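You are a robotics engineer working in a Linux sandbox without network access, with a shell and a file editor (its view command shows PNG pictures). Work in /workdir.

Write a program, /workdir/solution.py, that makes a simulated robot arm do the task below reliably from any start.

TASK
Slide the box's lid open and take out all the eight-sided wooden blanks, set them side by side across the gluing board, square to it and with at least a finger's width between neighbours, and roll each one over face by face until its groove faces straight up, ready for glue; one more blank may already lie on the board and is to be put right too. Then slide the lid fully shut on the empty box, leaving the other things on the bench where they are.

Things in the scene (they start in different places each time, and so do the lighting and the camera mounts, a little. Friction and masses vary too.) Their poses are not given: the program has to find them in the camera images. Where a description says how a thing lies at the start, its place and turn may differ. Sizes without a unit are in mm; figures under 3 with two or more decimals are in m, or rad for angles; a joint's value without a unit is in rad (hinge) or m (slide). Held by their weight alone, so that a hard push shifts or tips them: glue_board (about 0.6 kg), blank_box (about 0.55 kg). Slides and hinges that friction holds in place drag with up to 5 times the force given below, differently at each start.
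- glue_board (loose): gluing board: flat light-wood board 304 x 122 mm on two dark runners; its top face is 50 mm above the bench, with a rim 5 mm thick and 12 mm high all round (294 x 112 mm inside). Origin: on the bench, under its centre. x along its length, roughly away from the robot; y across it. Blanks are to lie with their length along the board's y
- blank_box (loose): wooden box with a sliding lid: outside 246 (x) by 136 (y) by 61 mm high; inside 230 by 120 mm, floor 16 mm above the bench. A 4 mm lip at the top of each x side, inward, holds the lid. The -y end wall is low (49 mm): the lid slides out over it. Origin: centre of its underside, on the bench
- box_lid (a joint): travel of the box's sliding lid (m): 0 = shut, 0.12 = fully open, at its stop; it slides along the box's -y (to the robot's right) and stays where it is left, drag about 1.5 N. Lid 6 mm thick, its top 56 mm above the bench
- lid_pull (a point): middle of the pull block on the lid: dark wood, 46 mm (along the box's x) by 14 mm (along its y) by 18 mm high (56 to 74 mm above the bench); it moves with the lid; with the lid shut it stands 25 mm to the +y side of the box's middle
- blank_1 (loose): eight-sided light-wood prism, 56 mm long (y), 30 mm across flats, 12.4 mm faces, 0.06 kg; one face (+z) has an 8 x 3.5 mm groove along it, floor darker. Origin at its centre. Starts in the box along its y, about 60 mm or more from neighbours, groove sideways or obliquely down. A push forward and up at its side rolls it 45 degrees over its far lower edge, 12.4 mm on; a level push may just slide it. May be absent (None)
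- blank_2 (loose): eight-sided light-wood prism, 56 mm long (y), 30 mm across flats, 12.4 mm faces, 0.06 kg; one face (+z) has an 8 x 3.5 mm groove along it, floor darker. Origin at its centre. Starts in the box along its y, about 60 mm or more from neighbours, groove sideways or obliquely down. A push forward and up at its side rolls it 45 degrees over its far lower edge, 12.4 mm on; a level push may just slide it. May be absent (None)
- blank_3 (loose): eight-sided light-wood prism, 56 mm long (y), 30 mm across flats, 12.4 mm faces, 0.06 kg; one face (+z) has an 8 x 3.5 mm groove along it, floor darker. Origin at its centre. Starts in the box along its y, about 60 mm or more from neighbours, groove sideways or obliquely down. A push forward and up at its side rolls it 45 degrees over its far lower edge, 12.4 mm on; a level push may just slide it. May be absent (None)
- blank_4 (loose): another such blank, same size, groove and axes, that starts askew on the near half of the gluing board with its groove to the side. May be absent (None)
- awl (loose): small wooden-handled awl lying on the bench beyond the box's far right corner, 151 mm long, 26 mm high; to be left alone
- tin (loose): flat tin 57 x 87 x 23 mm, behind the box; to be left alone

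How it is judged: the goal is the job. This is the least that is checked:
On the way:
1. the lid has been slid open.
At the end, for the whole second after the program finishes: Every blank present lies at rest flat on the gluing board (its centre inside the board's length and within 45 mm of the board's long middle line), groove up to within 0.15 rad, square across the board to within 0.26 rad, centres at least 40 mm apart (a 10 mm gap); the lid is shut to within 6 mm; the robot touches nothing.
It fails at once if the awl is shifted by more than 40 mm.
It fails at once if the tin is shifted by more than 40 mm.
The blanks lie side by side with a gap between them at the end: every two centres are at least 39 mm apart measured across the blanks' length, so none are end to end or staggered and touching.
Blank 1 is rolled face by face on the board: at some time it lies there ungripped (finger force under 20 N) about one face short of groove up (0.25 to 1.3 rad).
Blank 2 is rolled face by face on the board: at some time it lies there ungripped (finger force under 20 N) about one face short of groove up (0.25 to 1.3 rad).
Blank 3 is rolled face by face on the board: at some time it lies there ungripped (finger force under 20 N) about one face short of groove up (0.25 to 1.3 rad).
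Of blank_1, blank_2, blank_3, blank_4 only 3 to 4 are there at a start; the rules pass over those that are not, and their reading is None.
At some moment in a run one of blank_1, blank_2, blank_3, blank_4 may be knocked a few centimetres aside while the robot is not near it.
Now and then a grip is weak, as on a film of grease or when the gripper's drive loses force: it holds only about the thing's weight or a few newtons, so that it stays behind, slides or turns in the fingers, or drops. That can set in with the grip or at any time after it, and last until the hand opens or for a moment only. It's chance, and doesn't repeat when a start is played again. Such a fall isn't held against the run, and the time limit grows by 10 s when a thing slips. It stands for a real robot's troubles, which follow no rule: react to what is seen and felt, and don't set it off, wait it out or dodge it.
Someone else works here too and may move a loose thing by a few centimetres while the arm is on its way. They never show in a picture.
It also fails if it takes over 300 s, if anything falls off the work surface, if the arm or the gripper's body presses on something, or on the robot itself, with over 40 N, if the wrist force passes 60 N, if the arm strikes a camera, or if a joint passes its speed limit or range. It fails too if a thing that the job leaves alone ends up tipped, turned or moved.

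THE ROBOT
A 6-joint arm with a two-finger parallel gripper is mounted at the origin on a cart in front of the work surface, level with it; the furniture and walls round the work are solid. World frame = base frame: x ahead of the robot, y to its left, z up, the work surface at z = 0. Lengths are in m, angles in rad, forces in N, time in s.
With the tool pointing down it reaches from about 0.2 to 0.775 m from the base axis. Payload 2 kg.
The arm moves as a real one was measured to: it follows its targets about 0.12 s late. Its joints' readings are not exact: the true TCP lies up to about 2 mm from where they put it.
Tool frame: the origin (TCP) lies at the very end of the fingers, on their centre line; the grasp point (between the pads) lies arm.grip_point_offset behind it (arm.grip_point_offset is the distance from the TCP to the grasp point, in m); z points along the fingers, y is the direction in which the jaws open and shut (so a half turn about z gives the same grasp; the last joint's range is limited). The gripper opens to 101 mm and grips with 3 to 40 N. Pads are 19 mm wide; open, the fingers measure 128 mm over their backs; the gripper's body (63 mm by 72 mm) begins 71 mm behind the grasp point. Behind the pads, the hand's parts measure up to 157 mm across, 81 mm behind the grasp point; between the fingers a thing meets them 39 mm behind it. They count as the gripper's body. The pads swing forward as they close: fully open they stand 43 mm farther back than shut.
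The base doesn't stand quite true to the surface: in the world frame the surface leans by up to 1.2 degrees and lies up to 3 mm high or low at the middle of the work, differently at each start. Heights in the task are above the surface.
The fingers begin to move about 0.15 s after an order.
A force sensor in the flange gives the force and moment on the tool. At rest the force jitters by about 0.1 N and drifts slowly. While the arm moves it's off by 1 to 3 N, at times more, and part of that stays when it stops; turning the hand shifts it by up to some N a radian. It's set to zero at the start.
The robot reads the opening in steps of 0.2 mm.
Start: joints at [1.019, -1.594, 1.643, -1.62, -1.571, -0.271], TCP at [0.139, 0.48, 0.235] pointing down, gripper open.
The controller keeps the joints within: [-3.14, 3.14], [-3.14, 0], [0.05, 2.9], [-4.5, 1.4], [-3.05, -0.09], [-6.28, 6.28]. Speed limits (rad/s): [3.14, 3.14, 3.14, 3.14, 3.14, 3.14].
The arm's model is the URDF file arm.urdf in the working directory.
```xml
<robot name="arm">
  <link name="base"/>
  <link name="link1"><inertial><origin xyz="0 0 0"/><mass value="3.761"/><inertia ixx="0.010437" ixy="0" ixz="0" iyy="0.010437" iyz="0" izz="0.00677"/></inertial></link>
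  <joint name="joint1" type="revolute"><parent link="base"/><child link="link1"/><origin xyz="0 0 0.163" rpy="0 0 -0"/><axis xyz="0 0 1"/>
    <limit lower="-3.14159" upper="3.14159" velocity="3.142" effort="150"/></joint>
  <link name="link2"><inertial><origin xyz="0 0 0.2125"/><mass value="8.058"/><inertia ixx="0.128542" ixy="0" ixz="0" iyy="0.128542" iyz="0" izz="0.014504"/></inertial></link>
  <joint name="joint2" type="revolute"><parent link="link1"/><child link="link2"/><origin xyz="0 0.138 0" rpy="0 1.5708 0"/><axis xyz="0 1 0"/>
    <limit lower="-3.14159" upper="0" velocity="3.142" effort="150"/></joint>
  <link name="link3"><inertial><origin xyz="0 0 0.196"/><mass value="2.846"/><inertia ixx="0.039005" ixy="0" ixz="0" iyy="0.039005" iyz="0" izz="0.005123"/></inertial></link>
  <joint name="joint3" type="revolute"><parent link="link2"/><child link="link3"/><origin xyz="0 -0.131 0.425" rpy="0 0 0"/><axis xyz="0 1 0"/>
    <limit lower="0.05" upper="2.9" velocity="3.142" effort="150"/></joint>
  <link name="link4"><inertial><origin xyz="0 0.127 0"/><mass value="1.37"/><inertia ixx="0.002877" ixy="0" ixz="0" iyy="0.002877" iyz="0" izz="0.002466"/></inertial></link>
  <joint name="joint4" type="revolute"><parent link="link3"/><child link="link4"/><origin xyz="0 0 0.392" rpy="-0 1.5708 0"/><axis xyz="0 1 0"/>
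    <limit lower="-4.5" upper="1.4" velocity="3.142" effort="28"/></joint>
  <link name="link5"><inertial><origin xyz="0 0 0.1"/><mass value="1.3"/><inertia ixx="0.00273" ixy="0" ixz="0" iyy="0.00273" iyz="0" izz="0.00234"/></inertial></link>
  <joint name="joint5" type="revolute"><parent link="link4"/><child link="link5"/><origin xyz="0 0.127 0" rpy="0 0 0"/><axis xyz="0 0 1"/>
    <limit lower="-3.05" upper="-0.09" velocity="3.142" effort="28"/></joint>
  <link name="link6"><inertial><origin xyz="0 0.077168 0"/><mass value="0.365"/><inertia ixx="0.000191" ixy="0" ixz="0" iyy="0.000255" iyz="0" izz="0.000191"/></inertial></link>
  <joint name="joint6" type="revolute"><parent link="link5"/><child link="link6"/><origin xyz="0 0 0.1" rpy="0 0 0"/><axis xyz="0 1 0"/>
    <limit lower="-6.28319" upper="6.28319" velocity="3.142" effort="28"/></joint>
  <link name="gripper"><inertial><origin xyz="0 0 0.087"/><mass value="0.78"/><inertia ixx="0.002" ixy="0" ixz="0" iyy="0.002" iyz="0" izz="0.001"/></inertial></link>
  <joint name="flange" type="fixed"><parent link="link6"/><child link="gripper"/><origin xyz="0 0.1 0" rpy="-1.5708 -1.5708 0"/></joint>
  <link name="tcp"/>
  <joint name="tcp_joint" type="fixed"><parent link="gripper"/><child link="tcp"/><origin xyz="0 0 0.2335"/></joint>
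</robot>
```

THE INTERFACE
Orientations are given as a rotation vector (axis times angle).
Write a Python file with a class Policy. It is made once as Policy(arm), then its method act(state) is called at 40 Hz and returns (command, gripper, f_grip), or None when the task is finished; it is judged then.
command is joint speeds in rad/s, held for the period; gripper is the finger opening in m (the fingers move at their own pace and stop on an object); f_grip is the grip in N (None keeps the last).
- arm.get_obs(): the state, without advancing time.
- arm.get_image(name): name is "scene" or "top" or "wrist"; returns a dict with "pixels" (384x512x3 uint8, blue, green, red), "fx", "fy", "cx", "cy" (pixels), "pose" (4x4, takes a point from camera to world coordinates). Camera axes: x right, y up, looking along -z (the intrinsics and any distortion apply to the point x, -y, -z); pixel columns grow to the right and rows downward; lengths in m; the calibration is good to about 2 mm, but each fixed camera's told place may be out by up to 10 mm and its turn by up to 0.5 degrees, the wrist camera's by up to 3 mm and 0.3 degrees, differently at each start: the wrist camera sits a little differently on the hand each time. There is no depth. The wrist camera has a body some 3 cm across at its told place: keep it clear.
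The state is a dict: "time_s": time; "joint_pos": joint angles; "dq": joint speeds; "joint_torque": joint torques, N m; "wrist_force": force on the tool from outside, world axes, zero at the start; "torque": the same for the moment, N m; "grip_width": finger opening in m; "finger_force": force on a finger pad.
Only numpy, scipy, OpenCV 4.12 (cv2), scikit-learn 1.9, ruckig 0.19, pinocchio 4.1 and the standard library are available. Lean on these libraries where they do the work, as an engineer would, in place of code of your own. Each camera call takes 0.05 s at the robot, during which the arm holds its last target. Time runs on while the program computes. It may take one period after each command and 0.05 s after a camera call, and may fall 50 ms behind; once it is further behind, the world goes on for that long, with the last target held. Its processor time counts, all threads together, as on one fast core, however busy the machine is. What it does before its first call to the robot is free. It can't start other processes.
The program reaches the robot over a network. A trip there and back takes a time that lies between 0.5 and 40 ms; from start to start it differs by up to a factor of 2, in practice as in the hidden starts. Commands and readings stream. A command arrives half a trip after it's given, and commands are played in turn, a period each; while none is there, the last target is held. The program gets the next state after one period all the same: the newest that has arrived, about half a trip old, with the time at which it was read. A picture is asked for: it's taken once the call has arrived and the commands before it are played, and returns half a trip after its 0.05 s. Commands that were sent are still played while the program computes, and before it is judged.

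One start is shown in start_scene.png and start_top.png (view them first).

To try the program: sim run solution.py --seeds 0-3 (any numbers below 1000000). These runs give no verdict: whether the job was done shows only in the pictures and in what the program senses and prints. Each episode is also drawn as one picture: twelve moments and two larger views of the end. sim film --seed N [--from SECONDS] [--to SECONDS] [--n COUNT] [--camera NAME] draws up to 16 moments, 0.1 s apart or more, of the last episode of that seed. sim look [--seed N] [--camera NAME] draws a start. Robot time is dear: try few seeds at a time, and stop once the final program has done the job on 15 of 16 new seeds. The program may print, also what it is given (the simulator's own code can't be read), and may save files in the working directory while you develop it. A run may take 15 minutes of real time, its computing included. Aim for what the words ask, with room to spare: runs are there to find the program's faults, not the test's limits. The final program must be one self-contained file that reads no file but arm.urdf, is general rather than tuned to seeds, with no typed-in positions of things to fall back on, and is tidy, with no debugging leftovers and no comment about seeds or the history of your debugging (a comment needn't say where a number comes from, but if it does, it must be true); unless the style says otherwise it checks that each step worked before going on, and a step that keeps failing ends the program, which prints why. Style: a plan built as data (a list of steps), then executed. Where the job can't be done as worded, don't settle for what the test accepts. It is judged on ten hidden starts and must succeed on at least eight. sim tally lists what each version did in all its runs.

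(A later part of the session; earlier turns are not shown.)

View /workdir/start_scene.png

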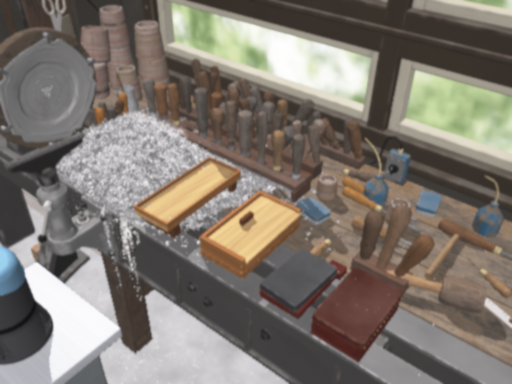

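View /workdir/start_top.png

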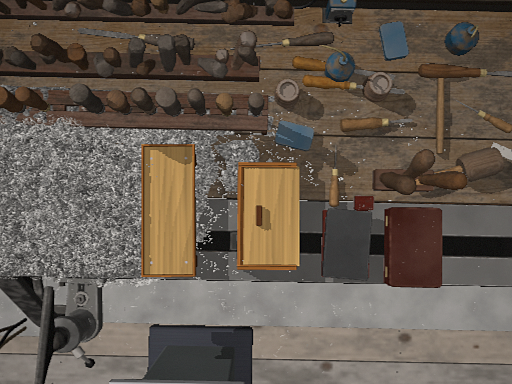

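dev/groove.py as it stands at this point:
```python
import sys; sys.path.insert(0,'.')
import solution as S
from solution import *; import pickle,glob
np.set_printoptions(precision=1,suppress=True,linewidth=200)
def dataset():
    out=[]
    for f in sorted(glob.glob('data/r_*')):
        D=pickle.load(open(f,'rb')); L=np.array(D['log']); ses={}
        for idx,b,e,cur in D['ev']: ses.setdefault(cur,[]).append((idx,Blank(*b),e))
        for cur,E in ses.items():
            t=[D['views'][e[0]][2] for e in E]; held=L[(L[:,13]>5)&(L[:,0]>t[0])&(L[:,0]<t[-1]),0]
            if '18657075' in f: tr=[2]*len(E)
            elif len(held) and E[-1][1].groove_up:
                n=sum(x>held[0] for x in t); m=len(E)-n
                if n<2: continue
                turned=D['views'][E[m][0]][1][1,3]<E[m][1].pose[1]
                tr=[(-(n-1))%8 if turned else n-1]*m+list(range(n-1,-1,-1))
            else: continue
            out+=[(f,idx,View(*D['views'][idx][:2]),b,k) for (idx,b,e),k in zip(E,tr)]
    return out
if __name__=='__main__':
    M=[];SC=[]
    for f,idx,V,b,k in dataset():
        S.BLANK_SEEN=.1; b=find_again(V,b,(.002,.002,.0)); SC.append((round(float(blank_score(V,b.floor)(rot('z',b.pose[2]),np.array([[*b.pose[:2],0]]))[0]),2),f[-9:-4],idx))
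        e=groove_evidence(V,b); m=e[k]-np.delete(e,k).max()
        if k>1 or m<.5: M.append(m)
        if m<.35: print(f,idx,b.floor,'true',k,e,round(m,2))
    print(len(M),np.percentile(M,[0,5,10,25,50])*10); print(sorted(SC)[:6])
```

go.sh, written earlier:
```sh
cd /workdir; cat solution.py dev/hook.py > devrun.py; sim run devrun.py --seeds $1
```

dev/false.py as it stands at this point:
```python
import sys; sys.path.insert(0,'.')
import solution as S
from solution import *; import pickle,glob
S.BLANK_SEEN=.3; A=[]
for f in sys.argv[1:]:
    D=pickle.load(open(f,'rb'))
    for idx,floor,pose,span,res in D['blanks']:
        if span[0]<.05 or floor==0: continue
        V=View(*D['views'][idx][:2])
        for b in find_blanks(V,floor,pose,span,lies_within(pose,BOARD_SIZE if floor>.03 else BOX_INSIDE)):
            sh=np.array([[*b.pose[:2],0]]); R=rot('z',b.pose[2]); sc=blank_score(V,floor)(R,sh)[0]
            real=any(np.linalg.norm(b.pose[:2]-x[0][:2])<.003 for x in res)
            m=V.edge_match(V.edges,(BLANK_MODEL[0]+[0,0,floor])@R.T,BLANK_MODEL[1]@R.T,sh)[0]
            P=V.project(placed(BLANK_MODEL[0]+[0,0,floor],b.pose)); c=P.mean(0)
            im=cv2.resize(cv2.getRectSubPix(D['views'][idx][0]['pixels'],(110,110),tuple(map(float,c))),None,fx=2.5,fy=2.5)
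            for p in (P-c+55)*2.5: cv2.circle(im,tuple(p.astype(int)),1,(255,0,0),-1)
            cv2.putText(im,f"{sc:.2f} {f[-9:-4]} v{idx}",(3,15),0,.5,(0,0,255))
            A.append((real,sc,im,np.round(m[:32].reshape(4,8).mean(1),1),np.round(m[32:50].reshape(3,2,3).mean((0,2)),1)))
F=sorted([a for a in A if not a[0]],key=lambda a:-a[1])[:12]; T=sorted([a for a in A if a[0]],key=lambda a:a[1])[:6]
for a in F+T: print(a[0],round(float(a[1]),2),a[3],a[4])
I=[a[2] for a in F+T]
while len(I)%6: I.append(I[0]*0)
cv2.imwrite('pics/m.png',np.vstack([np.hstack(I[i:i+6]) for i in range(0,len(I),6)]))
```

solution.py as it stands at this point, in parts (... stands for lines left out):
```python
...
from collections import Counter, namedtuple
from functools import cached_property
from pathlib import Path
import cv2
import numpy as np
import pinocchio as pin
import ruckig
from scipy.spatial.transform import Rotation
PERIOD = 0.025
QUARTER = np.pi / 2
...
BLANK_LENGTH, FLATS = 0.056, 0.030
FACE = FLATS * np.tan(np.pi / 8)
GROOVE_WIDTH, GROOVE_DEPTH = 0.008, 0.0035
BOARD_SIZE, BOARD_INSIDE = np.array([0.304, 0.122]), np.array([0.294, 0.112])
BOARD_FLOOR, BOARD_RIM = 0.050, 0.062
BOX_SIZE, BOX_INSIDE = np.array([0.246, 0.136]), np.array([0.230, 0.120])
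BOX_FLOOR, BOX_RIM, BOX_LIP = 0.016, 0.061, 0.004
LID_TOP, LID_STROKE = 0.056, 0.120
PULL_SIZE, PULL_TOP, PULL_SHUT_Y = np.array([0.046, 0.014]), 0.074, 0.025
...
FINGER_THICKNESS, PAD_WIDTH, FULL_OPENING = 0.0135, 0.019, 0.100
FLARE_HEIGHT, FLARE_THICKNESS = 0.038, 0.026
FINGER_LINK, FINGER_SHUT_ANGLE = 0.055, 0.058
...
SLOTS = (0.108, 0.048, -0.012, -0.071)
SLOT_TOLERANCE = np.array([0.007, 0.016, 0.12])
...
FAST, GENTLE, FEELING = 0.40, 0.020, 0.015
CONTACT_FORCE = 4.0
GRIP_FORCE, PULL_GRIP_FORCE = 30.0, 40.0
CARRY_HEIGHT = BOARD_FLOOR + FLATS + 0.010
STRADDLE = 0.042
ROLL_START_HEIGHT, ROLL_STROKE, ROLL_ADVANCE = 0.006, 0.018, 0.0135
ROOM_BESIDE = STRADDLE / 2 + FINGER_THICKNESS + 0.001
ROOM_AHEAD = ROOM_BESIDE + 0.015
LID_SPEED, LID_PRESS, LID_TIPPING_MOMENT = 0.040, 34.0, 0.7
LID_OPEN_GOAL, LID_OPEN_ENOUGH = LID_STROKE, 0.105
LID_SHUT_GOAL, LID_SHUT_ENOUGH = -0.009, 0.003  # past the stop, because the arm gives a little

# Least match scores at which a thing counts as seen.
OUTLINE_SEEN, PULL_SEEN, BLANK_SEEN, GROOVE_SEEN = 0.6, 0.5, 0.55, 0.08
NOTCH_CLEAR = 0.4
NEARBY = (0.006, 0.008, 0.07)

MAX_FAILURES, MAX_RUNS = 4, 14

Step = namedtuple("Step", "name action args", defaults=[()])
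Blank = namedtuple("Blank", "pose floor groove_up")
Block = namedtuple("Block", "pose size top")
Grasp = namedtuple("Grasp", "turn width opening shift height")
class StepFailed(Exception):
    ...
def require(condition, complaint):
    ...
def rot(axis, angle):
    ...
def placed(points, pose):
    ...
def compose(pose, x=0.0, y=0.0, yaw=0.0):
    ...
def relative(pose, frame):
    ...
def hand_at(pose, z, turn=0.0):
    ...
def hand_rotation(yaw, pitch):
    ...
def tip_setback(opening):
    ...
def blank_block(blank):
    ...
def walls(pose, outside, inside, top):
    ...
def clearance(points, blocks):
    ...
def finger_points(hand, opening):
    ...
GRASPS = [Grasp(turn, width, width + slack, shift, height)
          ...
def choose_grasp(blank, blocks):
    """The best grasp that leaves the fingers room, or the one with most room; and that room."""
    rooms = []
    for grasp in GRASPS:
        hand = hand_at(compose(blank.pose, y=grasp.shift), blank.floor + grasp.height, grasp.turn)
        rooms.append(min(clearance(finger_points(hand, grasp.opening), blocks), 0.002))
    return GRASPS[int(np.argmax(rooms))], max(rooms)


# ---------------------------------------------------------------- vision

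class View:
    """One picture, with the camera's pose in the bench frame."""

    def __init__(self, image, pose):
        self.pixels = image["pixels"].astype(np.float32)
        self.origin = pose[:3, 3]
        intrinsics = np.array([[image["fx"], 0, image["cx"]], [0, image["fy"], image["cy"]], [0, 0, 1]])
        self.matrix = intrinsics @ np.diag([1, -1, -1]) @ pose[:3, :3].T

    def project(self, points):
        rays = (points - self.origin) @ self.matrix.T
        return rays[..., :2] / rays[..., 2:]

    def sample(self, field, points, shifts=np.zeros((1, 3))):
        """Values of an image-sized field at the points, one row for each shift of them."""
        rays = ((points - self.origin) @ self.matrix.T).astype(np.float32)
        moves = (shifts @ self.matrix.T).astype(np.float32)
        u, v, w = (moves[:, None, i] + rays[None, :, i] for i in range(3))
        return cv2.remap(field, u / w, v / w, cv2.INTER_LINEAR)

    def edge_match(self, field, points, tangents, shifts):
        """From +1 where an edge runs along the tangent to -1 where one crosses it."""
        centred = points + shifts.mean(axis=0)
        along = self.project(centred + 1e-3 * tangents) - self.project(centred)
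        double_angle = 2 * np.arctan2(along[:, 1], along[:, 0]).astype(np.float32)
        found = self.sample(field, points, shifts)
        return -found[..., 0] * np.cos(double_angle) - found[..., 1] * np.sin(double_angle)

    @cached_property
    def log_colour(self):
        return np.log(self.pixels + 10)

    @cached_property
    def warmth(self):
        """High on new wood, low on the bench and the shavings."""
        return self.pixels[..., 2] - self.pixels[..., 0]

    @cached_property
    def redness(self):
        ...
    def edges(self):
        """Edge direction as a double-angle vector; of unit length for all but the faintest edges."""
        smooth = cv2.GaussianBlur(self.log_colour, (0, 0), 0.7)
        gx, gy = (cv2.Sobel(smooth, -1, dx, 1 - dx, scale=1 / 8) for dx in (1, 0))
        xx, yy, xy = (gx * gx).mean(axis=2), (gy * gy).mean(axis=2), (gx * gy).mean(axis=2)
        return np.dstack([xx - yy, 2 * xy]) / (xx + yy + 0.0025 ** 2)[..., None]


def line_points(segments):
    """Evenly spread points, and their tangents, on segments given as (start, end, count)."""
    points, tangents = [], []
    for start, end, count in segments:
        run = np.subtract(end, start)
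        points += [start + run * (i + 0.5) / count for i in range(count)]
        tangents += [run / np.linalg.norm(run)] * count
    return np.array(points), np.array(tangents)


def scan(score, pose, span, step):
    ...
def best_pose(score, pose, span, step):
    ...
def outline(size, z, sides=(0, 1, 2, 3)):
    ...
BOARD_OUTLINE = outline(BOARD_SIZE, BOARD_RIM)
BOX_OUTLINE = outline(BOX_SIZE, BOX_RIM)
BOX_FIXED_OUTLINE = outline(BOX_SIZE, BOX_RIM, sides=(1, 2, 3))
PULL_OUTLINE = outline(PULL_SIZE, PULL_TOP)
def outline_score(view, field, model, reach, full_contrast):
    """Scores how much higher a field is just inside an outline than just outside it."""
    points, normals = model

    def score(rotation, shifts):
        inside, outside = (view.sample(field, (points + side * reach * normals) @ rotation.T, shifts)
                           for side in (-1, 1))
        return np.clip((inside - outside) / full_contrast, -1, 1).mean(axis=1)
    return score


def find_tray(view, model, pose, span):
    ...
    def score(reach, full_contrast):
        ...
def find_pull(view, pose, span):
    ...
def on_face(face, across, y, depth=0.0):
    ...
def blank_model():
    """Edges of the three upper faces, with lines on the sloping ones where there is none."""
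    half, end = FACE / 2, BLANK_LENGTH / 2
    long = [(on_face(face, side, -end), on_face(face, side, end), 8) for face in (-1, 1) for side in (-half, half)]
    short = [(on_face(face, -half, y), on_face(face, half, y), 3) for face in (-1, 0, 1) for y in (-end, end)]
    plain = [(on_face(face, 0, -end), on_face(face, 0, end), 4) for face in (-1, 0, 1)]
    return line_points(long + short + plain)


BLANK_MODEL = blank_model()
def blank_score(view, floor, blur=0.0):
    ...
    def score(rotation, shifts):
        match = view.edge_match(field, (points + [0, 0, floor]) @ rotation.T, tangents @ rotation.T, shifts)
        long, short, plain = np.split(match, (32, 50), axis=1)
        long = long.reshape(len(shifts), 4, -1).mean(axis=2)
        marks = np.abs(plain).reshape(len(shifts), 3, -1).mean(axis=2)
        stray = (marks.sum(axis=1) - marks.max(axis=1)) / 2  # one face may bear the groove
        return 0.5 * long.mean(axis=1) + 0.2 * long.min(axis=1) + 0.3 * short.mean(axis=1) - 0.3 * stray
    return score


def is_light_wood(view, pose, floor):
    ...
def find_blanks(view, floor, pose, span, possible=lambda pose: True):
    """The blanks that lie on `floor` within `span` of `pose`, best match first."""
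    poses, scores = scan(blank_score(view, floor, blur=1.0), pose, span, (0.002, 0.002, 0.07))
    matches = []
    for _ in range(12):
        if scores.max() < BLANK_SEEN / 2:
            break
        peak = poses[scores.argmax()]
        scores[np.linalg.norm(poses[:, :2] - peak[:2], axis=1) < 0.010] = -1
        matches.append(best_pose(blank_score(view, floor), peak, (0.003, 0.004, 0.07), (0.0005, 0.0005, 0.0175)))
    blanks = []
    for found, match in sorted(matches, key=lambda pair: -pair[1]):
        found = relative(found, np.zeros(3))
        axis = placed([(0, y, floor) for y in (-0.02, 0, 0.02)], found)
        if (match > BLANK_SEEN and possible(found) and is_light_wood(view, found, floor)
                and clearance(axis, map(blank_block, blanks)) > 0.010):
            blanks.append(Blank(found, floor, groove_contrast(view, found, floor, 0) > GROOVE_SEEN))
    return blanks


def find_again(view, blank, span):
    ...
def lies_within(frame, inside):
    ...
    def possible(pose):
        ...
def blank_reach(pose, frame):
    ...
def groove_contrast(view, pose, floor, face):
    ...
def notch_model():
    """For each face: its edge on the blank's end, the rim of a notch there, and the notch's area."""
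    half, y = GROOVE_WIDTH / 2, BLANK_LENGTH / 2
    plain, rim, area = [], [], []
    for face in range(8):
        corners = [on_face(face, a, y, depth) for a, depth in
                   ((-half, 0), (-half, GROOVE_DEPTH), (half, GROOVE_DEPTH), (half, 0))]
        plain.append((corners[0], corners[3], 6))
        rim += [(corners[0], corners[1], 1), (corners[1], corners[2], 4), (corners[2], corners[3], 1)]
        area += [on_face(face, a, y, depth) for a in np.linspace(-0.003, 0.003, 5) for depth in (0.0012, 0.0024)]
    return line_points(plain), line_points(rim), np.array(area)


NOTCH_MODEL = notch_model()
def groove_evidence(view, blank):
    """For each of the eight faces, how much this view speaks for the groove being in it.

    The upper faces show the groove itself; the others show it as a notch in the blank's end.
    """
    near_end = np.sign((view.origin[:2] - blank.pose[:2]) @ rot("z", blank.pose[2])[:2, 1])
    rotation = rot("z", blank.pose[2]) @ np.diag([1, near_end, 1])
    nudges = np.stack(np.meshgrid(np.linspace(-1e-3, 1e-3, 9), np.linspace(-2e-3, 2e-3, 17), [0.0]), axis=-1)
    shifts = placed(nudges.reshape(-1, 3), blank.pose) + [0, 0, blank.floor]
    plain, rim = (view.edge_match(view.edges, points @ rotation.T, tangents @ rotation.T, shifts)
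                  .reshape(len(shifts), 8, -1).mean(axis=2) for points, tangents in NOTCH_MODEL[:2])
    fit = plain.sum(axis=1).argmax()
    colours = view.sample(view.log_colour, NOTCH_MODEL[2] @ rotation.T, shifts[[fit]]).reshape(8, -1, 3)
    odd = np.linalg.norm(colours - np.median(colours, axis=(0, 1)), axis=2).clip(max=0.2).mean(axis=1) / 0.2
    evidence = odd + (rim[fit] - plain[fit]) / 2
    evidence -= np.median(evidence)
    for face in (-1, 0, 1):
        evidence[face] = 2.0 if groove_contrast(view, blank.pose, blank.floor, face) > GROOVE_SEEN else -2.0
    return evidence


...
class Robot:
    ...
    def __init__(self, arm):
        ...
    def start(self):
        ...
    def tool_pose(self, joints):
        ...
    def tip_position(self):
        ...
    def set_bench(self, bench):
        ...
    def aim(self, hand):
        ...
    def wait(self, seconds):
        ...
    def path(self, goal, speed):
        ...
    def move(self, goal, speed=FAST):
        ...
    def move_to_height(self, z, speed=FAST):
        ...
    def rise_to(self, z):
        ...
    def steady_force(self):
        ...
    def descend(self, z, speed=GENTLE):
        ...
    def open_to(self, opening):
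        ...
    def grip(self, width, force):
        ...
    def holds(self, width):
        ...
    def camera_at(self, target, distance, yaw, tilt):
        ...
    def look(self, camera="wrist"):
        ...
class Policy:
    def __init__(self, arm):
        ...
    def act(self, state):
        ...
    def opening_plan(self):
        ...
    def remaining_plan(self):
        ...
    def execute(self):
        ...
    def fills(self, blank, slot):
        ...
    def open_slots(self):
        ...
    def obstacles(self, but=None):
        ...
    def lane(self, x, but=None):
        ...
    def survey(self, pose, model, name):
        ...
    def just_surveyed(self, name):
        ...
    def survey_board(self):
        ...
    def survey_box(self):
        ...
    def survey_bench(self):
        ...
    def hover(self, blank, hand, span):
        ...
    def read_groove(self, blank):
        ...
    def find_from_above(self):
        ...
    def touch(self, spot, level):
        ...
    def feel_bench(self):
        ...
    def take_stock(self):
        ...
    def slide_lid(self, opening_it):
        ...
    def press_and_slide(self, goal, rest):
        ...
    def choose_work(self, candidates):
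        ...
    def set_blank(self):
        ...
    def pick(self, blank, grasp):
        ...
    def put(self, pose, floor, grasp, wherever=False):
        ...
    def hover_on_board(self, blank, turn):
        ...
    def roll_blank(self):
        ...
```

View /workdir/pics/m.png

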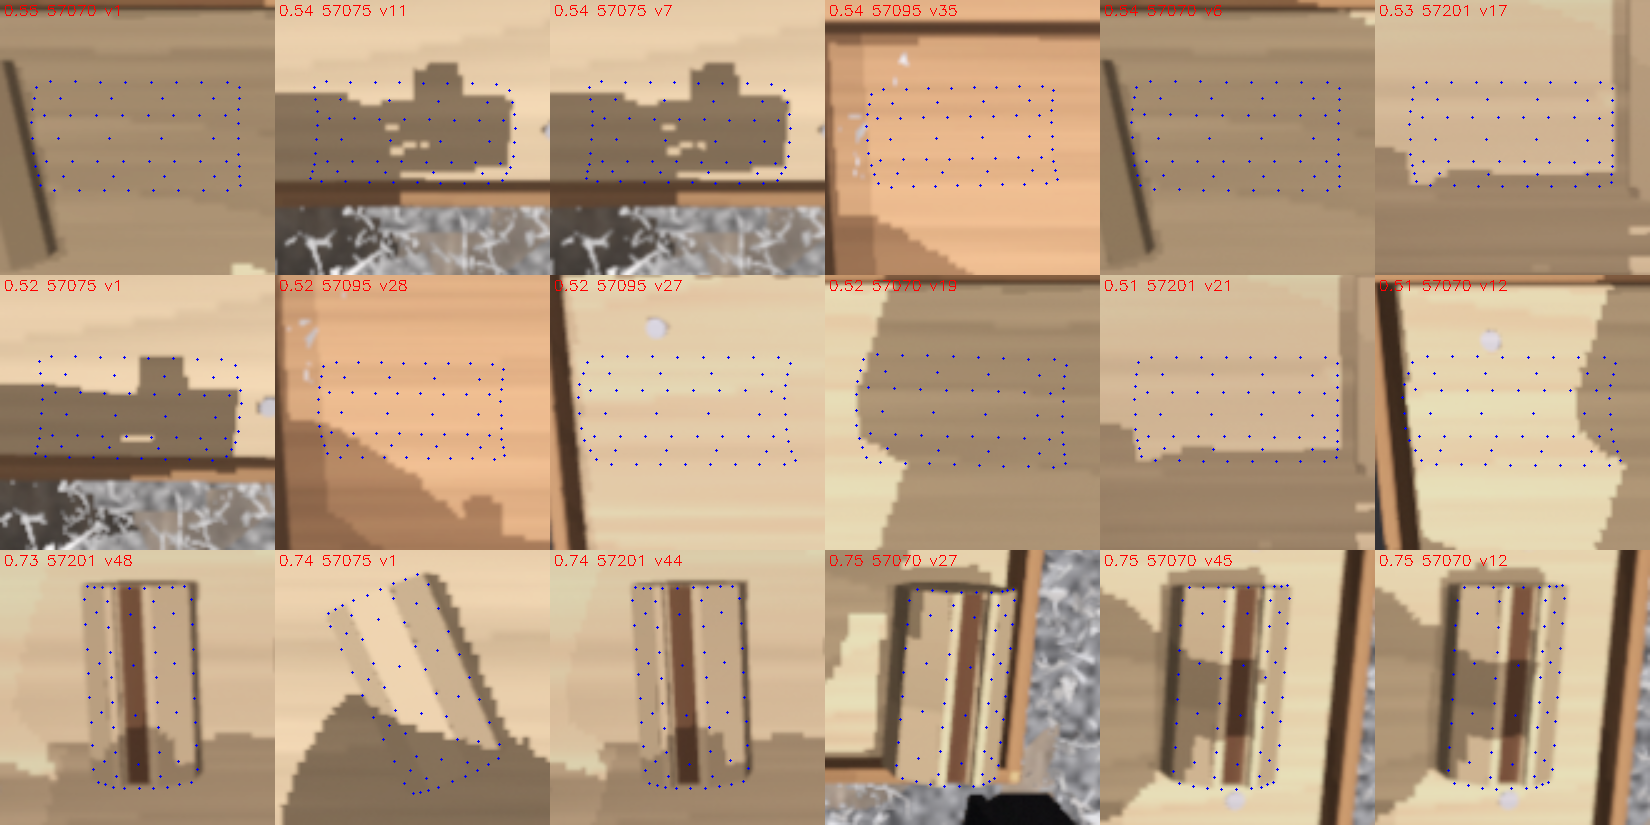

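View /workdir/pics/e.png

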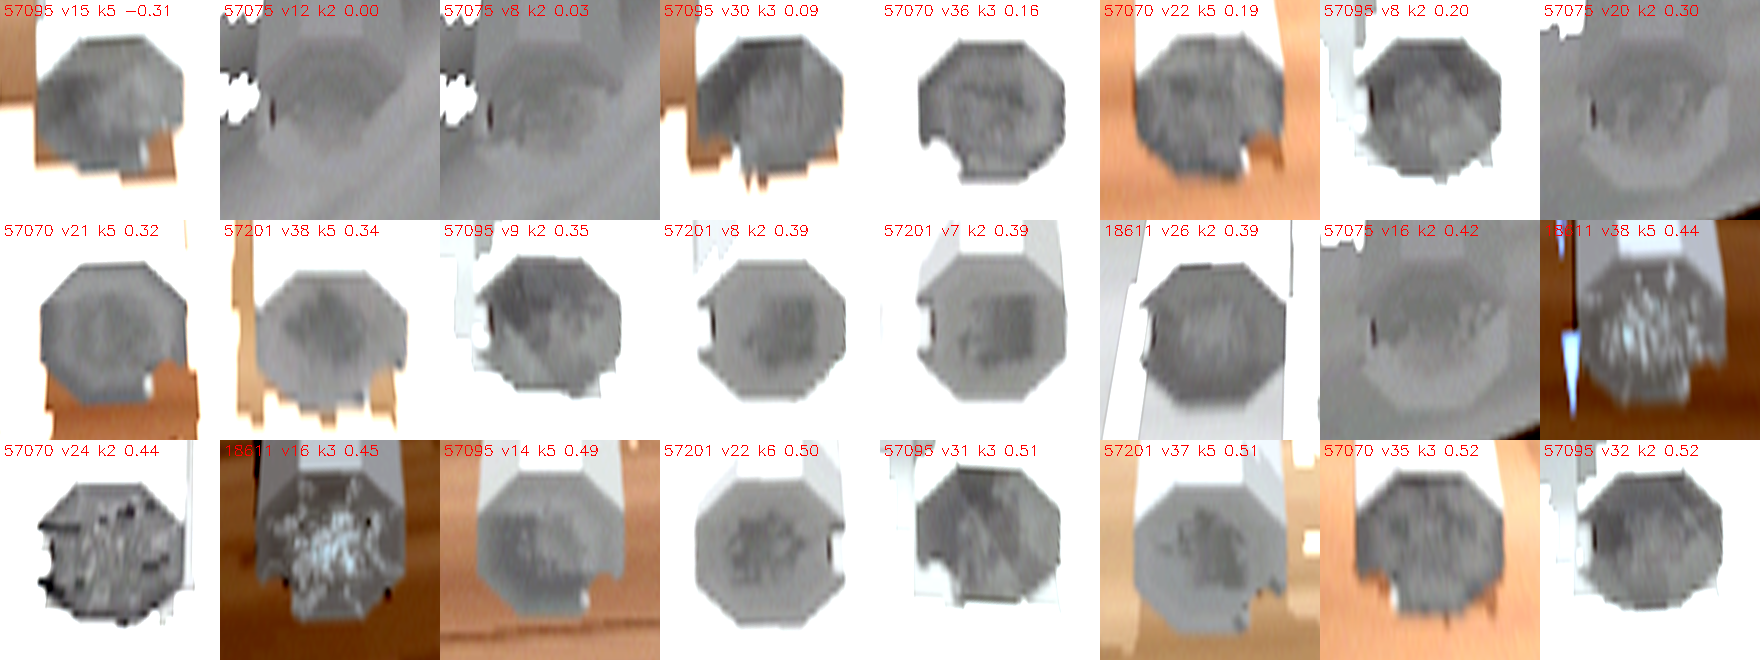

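```bash
cd /workdir; python3 - <<'E'
s=open('solution.py').read()
a=s.index("        long, short, plain = np.split(match"); b=s.index("    return score\n\n\ndef is_light")
s=s[:a]+'''        long, short, plain = (part.reshape(len(shifts), lines, -1)
                              for part, lines in zip(np.split(match, (32, 50), axis=1), (4, 2, 3)))
        long, short, marks = long.mean(axis=2), short.mean(axis=2), np.abs(plain).mean(axis=2)
        stray = (marks.sum(axis=1) - marks.max(axis=1)) / 2  # one face may bear the groove
        return (0.5 * long.mean(axis=1) + 0.15 * long.min(axis=1)
                + 0.15 * short.mean(axis=1) + 0.2 * short.min(axis=1) - 0.3 * stray)
'''+s[b:]
s=s.replace("for face in (-1, 0, 1) for y in (-end, end)]","for y in (-end, end) for face in (-1, 0, 1)]")
open('solution.py','w').write(s)
E
sed -i 's/reshape(3,2,3).mean((0,2))/reshape(2,9).mean(1)/' dev/false.py;  python3 dev/false.py data/r_*
cat > dev/g2.py <<'E'
import sys; sys.path.insert(0,'dev')
from groove import *
import itertools
DS=[d for d in dataset() if d[4]>1]
def field(V,eps,sig):
    sm=cv2.GaussianBlur(V.log_colour,(0,0),sig); gx, gy = (cv2.Sobel(sm, -1, dx, 1 - dx, scale=1 / 8) for dx in (1, 0))
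    xx, yy, xy = (gx * gx).mean(axis=2), (gy * gy).mean(axis=2), (gx * gy).mean(axis=2)
    e=xx+yy
    return np.dstack([xx - yy, 2 * xy]) / (np.sqrt(e*cv2.dilate(e,np.ones((5,5))))+ eps ** 2)[..., None] if THIN else np.dstack([xx - yy, 2 * xy]) / (e+ eps ** 2)[..., None]
def parts(view,blank,eps,sig,deps,cap):
    F=field(view,eps,sig)
    near_end = np.sign((view.origin[:2] - blank.pose[:2]) @ rot("z", blank.pose[2])[:2, 1])
    rotation = rot("z", blank.pose[2]) @ np.diag([1, near_end, 1])
    nudges = np.stack(np.meshgrid(np.linspace(-1e-3, 1e-3, 9), np.linspace(-2e-3, 2e-3, 17), [0.0]), axis=-1)
    shifts = placed(nudges.reshape(-1, 3), blank.pose) + [0, 0, blank.floor]
    plain, rim = (view.edge_match(F, points @ rotation.T, tangents @ rotation.T, shifts).reshape(len(shifts), 8, -1).mean(axis=2) for points, tangents in NOTCH_MODEL[:2])
    fit = plain.sum(axis=1).argmax()
    def col(ds):
        P=np.array([on_face(f,a,.028,d) for f in range(8) for d in ds for a in np.linspace(-.003,.003,5)])
        return view.sample(view.log_colour,P@rotation.T,shifts[[fit]]).reshape(8,-1,3)
    c=col(deps); inner=np.median(col((.005,.006)),axis=1,keepdims=True)
    w=np.array([[1,1,1]])/3
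    def dist(d): l=d.mean(2,keepdims=True); return np.sqrt(l[...,0]**2*3+ (CH*np.linalg.norm(d-l,axis=2))**2)
    odd=dist(c-np.median(c,axis=(0,1))).clip(max=cap).mean(1)/cap
    odd2=dist(c-inner).clip(max=cap).mean(1)/cap
    return odd,odd2,rim[fit]-plain[fit]
def rep(name,E):
    M=np.array([e[d[4]]-np.delete(e[2:7],d[4]-2).max() for e,d in zip(E,DS)]); return f"{name} "+str(np.round(np.percentile(M/np.median(M),[0,3,10,25]),2).tolist())+f" {np.median(M):.2f}"
for THIN,eps,sig,deps,cap,CH in [(0,.0025,.7,(.0012,.0024),.2,1),(0,.01,.7,(.0012,.0024),.2,1),(1,.004,.5,(.0012,.0024),.2,1),(1,.004,.7,(.0012,.0024),.2,1),(1,.0025,.7,(.0018,.0028),.3,1),(1,.004,.5,(.0018,.0028),.3,3),(1,.004,.5,(.0015,.0025),.4,3),(1,.004,.5,(.0015,.0025),.2,3)]:
    P=[parts(d[2],d[3],eps,sig,deps,cap) for d in DS]
    print(THIN,eps,sig,deps,cap,CH); print('   ',rep('odd',[p[0] for p in P]),rep('odd2',[p[1] for p in P]),rep('edge',[p[2] for p in P]),rep('o+e',[p[0]+p[2]*.7 for p in P]),rep('all',[np.minimum(p[0],p[1])+p[2]*.7 for p in P]))
E
python3 dev/g2.py
```

```text
False 0.46 [0.6 0.6 0.4 0.5] [0.6 0.7]
False 0.45 [0.5 0.7 0.5 0.5] [0.6 0.7]
False 0.43 [0.9 0.9 0.9 0.9] [ 0.6 -0.1]
False 0.43 [0.9 0.9 0.9 0.7] [ 0.5 -0.1]
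False 0.43 [0.5 0.6 0.4 0.5] [0.5 0.7]
False 0.42 [0.5 0.6 0.5 0.5] [0.6 0.7]
False 0.41 [0.9 0.9 0.9 0.9] [-0.3 -0.3]
False 0.41 [0.9 0.9 1.  0.9] [ 0.4 -0.5]
False 0.41 [0.9 0.9 1.  0.9] [ 0.4 -0.5]
False 0.41 [0.9 0.9 1.  0.7] [ 0.3 -0.5]
False 0.4 [0.7 0.9 0.7 0.9] [-0.4  0.6]
False 0.4 [0.7 0.9 0.8 0.7] [-0.4  0.7]
True 0.7 [0.8 1.  0.9 0.9] [0.7 0.6]
True 0.71 [1. 1. 1. 1.] [0.6 0.8]
True 0.72 [0.8 1.  0.8 0.9] [0.7 0.7]
True 0.72 [0.9 1.  1.  1. ] [0.7 0.7]
True 0.72 [1. 1. 1. 1.] [0.7 0.6]
True 0.73 [1. 1. 1. 1.] [0.8 0.6]
0 0.0025 0.7 (0.0012, 0.0024) 0.2 1
    odd [-1.19, -0.2, 0.05, 0.63] 0.39 odd2 [-1.64, -0.11, 0.03, 0.53] 0.36 edge [-1.45, -1.11, -0.3, 0.12] 0.25 o+e [-0.44, 0.03, 0.38, 0.7] 0.67 all [-0.57, 0.06, 0.42, 0.68] 0.71
0 0.01 0.7 (0.0012, 0.0024) 0.2 1
    odd [-1.03, -0.12, 0.16, 0.66] 0.45 odd2 [-1.42, -0.01, 0.07, 0.64] 0.42 edge [-0.79, -0.62, -0.16, 0.68] 0.42 o+e [-0.38, 0.09, 0.36, 0.81] 0.85 all [-0.48, 0.08, 0.34, 0.77] 0.91
1 0.004 0.5 (0.0012, 0.0024) 0.2 1
    odd [-0.18, 0.09, 0.23, 0.76] 0.48 odd2 [-0.18, 0.04, 0.32, 0.77] 0.41 edge [-0.17, 0.0, 0.2, 0.66] 0.73 o+e [0.05, 0.14, 0.52, 0.8] 1.01 all [0.05, 0.27, 0.5, 0.75] 1.08
1 0.004 0.7 (0.0012, 0.0024) 0.2 1
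    odd [-0.18, 0.09, 0.23, 0.76] 0.48 odd2 [-0.18, 0.04, 0.29, 0.76] 0.42 edge [-0.27, -0.07, 0.09, 0.6] 0.73 o+e [-0.05, 0.11, 0.5, 0.77] 1.04 all [-0.05, 0.26, 0.48, 0.75] 1.09
1 0.0025 0.7 (0.0018, 0.0028) 0.3 1
    odd [0.01, 0.06, 0.36, 0.66] 0.54 odd2 [0.02, 0.06, 0.32, 0.61] 0.50 edge [-0.32, -0.02, 0.07, 0.6] 0.73 o+e [0.07, 0.22, 0.37, 0.7] 1.03 all [0.07, 0.22, 0.47, 0.67] 1.07
1 0.004 0.5 (0.0018, 0.0028) 0.3 3
    odd [-0.1, 0.21, 0.64, 0.8] 0.61 odd2 [-0.02, 0.2, 0.49, 0.69] 0.60 edge [-0.17, 0.0, 0.2, 0.66] 0.73 o+e [0.06, 0.14, 0.57, 0.79] 1.15 all [0.06, 0.13, 0.59, 0.8] 1.16
1 0.004 0.5 (0.0015, 0.0025) 0.4 3
    odd [0.0, 0.05, 0.54, 0.82] 0.63 odd2 [0.04, 0.12, 0.34, 0.85] 0.62 edge [-0.17, 0.0, 0.2, 0.66] 0.73 o+e [-0.01, 0.18, 0.5, 0.82] 1.16 all [-0.01, 0.17, 0.59, 0.8] 1.18
1 0.004 0.5 (0.0015, 0.0025) 0.2 3
    odd [0.01, 0.09, 0.46, 0.7] 0.59 odd2 [0.0, 0.08, 0.37, 0.65] 0.54 edge [-0.17, 0.0, 0.2, 0.66] 0.73 o+e [0.03, 0.14, 0.49, 0.77] 1.16 all [0.03, 0.14, 0.62, 0.77] 1.17
```

```bash
cd /workdir; python3 - <<'E'
s=open('solution.py').read()
def rep(a,b):
    global s
    assert s.count(a)==1,(a,s.count(a)); s=s.replace(a,b)
a=s.index("    @cached_property\n    def edges"); b=s.index("def line_points")
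s=s[:a]+'''    def gradients(self, blur):
        """The colour gradient as a double-angle vector, and its squared size."""
        smooth = cv2.GaussianBlur(self.log_colour, (0, 0), blur)
        gx, gy = (cv2.Sobel(smooth, -1, dx, 1 - dx, scale=1 / 8) for dx in (1, 0))
        xx, yy, xy = (gx * gx).mean(axis=2), (gy * gy).mean(axis=2), (gx * gy).mean(axis=2)
        return np.dstack([xx - yy, 2 * xy]), xx + yy

    @cached_property
    def edges(self):
        """Edge directions, scaled so that faint edges in shadow count as much as strong ones."""
        direction, energy = self.gradients(0.7)
        return direction / (energy + 0.0025 ** 2)[..., None]

    @cached_property
    def thin_edges(self):
        """Like `edges`, but strong only on the crest of an edge, for fine detail."""
        direction, energy = self.gradients(0.5)
        return direction / (np.sqrt(energy * cv2.dilate(energy, np.ones((5, 5)))) + 0.004 ** 2)[..., None]


'''+s[b:]
rep("for depth in (0.0012, 0.0024)]","for depth in (0.0018, 0.0028)]")
rep("view.edge_match(view.edges, points @ rotation.T, tangents @ rotation.T, shifts)\n","view.edge_match(view.thin_edges, points @ rotation.T, tangents @ rotation.T, shifts)\n")
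rep('''    odd = np.linalg.norm(colours - np.median(colours, axis=(0, 1)), axis=2).clip(max=0.2).mean(axis=1) / 0.2
    evidence = odd + (rim[fit] - plain[fit]) / 2
''','''    oddness = colours - np.median(colours, axis=(0, 1))
    oddness += 2 * (oddness - oddness.mean(axis=2, keepdims=True))  # hue tells more than brightness
    evidence = (np.linalg.norm(oddness, axis=2) / 0.3).clip(max=1).mean(axis=1) + 0.7 * (rim[fit] - plain[fit])
''')
rep("0.6, 0.5, 0.55, 0.08\nNOTCH_CLEAR = 0.4","0.6, 0.5, 0.56, 0.08\nNOTCH_CLEAR = 0.5")
rep("if scores.max() < BLANK_SEEN / 2:","if scores.max() < 0.2:")
open('solution.py','w').write(s)
E
python3 dev/groove.py; bash dev/go.sh 3,7,8,9,10,11 > out.txt; grep -v "   .* v[0-9]" out.txt
```

```text
data/r_18657075.pkl 8 0.05 true 2 [-2.  -2.   0.2  0.  -0.2 -0.   0.2 -2. ] 0.07
data/r_18657075.pkl 12 0.05 true 2 [-2.  -2.   0.3 -0.1 -0.2  0.1  0.1 -2. ] 0.17
data/r_18657095.pkl 23 0.016 true 6 [-2.  -2.  -0.1  0.5  0.5  0.1  0.8 -2. ] 0.26
60 [ 0.7  4.6  6.5  9.  11.5]
[(0.7, '57201', 25), (0.71, '57201', 10), (0.73, '57070', 25), (0.73, '57201', 26), (0.73, '57201', 33), (0.73, '57201', 41)]
seed 3: ran (173.27 s, 7.17 s of it while the program computed)
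  peaks (forces smoothed over 0.04 s; joint_speed as a share of its limit): {'wrist_N': 37.13, 'joint_speed': 0.84}; upsets: ['blank_4 knocked at 55.8 s']
  printed:
    30.4 lid 13.5 -> 117.5; box moved [-0. -3. -3.]
    32.0 set_blank 1 camoff 0.0
    53.4 set_blank 2 camoff 0.4
    79.2 set_blank 3 camoff 1.1
    84 s: 'set a blank on the board' failed: the blank is not where it should be.
    87.1 set_blank 4 camoff 1.1
    96.9 set_blank 5 camoff 1.1
    124.9 set_blank 6 camoff 0.7
    170.3 lid 117.5 -> -0.5; box moved [1.  6.5 3. ]
    Done: 4 blanks lie groove up on the board and the lid is shut.
    saved 20145600 [ 0.      0.     -0.0137] [ 0.0057 -0.022  -0.    ]
seed 7: ran (148.44 s, 8.08 s of it while the program computed)
  peaks (forces smoothed over 0.04 s; joint_speed as a share of its limit): {'wrist_N': 34.1, 'joint_speed': 0.7}; upsets: ['blank_2 knocked at 37.5 s']
  printed:
    28 s: 'open the lid' failed: the lid stands 104 mm open.
    36.5 lid 104.0 -> 112.0; box moved [ 0.5 -9.  -3. ]
    38.1 set_blank 1 camoff 0.0
    56.0 set_blank 2 camoff 1.0
    83.4 set_blank 3 camoff 1.4
    113.0 set_blank 4 camoff 1.4
    121 s: 'set a blank on the board' failed: the fingers met something on the way down.
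    124.1 set_blank 5 camoff 1.4
    129 s: 'set a blank on the board' failed: the fingers met something on the way down.
    132.5 set_blank 6 camoff 1.4
    138 s: 'set a blank on the board' failed: the fingers met something on the way down.
    141.2 set_blank 7 camoff 1.4
    147 s: 'set a blank on the board' failed: the fingers met something on the way down.
    Giving up: 'set a blank on the board' keeps failing.
    saved 20145601 [ 0.      0.     -0.0024] [ 0.016  -0.0124 -0.    ]
seed 8: ran (122.42 s, 5.55 s of it while the program computed)
  peaks (forces smoothed over 0.04 s; joint_speed as a share of its limit): {'wrist_N': 36.51, 'joint_speed': 0.75}; upsets: ['blank_4 knocked at 17.2 s']
  printed:
    29.4 lid 2.0 -> 119.0; box moved [ 0.5 -2.  -3. ]
    31.0 set_blank 1 camoff 0.0
    48.9 set_blank 2 camoff 1.1
    74.7 set_blank 3 camoff 1.4
    119.3 lid 118.5 -> -0.5; box moved [1.  5.5 1. ]
    Done: 3 blanks lie groove up on the board and the lid is shut.
    saved 20145857 [0.     0.     0.0033] [-0.0012  0.0047  0.    ]
seed 9: ran (181.28 s, 7.8 s of it while the program computed)
  peaks (forces smoothed over 0.04 s; joint_speed as a share of its limit): {'wrist_N': 36.18, 'joint_speed': 0.71}; upsets: ['blank_4 knocked at 51.8 s']
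  printed:
    29.9 lid 0.0 -> 116.0; box moved [ 1. -4.  0.]
    31.6 set_blank 1 camoff 0.0
    49.3 set_blank 2 camoff -0.3
    77.4 set_blank 3 camoff -0.7
    94.5 set_blank 4 camoff -0.7
    112.1 set_blank 5 camoff -0.7
    134.6 set_blank 6 camoff -0.3
    177.8 lid 116.5 -> -0.0; box moved [0.5 7.5 3. ]
    Done: 4 blanks lie groove up on the board and the lid is shut.
    saved 20145656 [0.     0.     0.0059] [-0.0076  0.0114  0.    ]
seed 10: ran (165.05 s, 7.87 s of it while the program computed)
  peaks (forces smoothed over 0.04 s; joint_speed as a share of its limit): {'wrist_N': 36.0, 'joint_speed': 0.71}; upsets: ['blank_2 knocked at 30.4 s']
  printed:
    29.2 lid 8.5 -> 115.5; box moved [ 2. -5.  3.]
    30.9 set_blank 1 camoff 0.0
    48.8 set_blank 2 camoff 2.1
    58 s: 'set a blank on the board' failed: the blank slipped from the fingers.
    61.7 set_blank 3 camoff 2.1
    88.1 set_blank 4 camoff 2.1
    121.0 set_blank 5 camoff 2.8
    161.9 lid 115.5 -> -0.5; box moved [0. 5. 3.]
    Done: 3 blanks lie groove up on the board and the lid is shut.
    saved 20709878 [0.     0.     0.0113] [ 0.0073  0.0125 -0.    ]
seed 11: ran (170.7 s, 10.59 s of it while the program computed)
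  peaks (forces smoothed over 0.04 s; joint_speed as a share of its limit): {'wrist_N': 35.21, 'joint_speed': 0.74}; upsets: ['blank_3 knocked at 31.4 s']
  printed:
    30.3 lid 17.5 -> 111.5; box moved [-0.  -5.5 -6. ]
    31.9 set_blank 1 camoff 0.0
    49.6 set_blank 2 camoff 0.0
    76 s: 'set a blank on the board' failed: the place on the board is not clear.
    78.9 set_blank 3 camoff 0.0
    105.6 set_blank 4 camoff 0.0
    132.5 set_blank 5 camoff 0.0
    140 s: 'set a blank on the board' failed: the fingers met something on the way down.
    143.4 set_blank 6 camoff 0.0
    150 s: 'set a blank on the board' failed: the fingers met something on the way down.
    153.1 set_blank 7 camoff 0.0
    159 s: 'set a blank on the board' failed: the fingers met something on the way down.
    162.8 set_blank 8 camoff 0.0
    169 s: 'set a blank on the board' failed: the fingers met something on the way down.
    Giving up: 'set a blank on the board' keeps failing.
    saved 20871102 [ 0.      0.     -0.0086] [-0.0065 -0.0095 -0.    ]
seed 3 drawn, picture: /workdir/pics/film_18_3.png
seed 7 drawn, picture: /workdir/pics/film_18_7.png
seed 8 drawn, picture: /workdir/pics/film_18_8.png
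seed 9 drawn, picture: /workdir/pics/film_18_9.png
seed 10 drawn, picture: /workdir/pics/film_18_10.png
seed 11 drawn, picture: /workdir/pics/film_18_11.png
6 run
```

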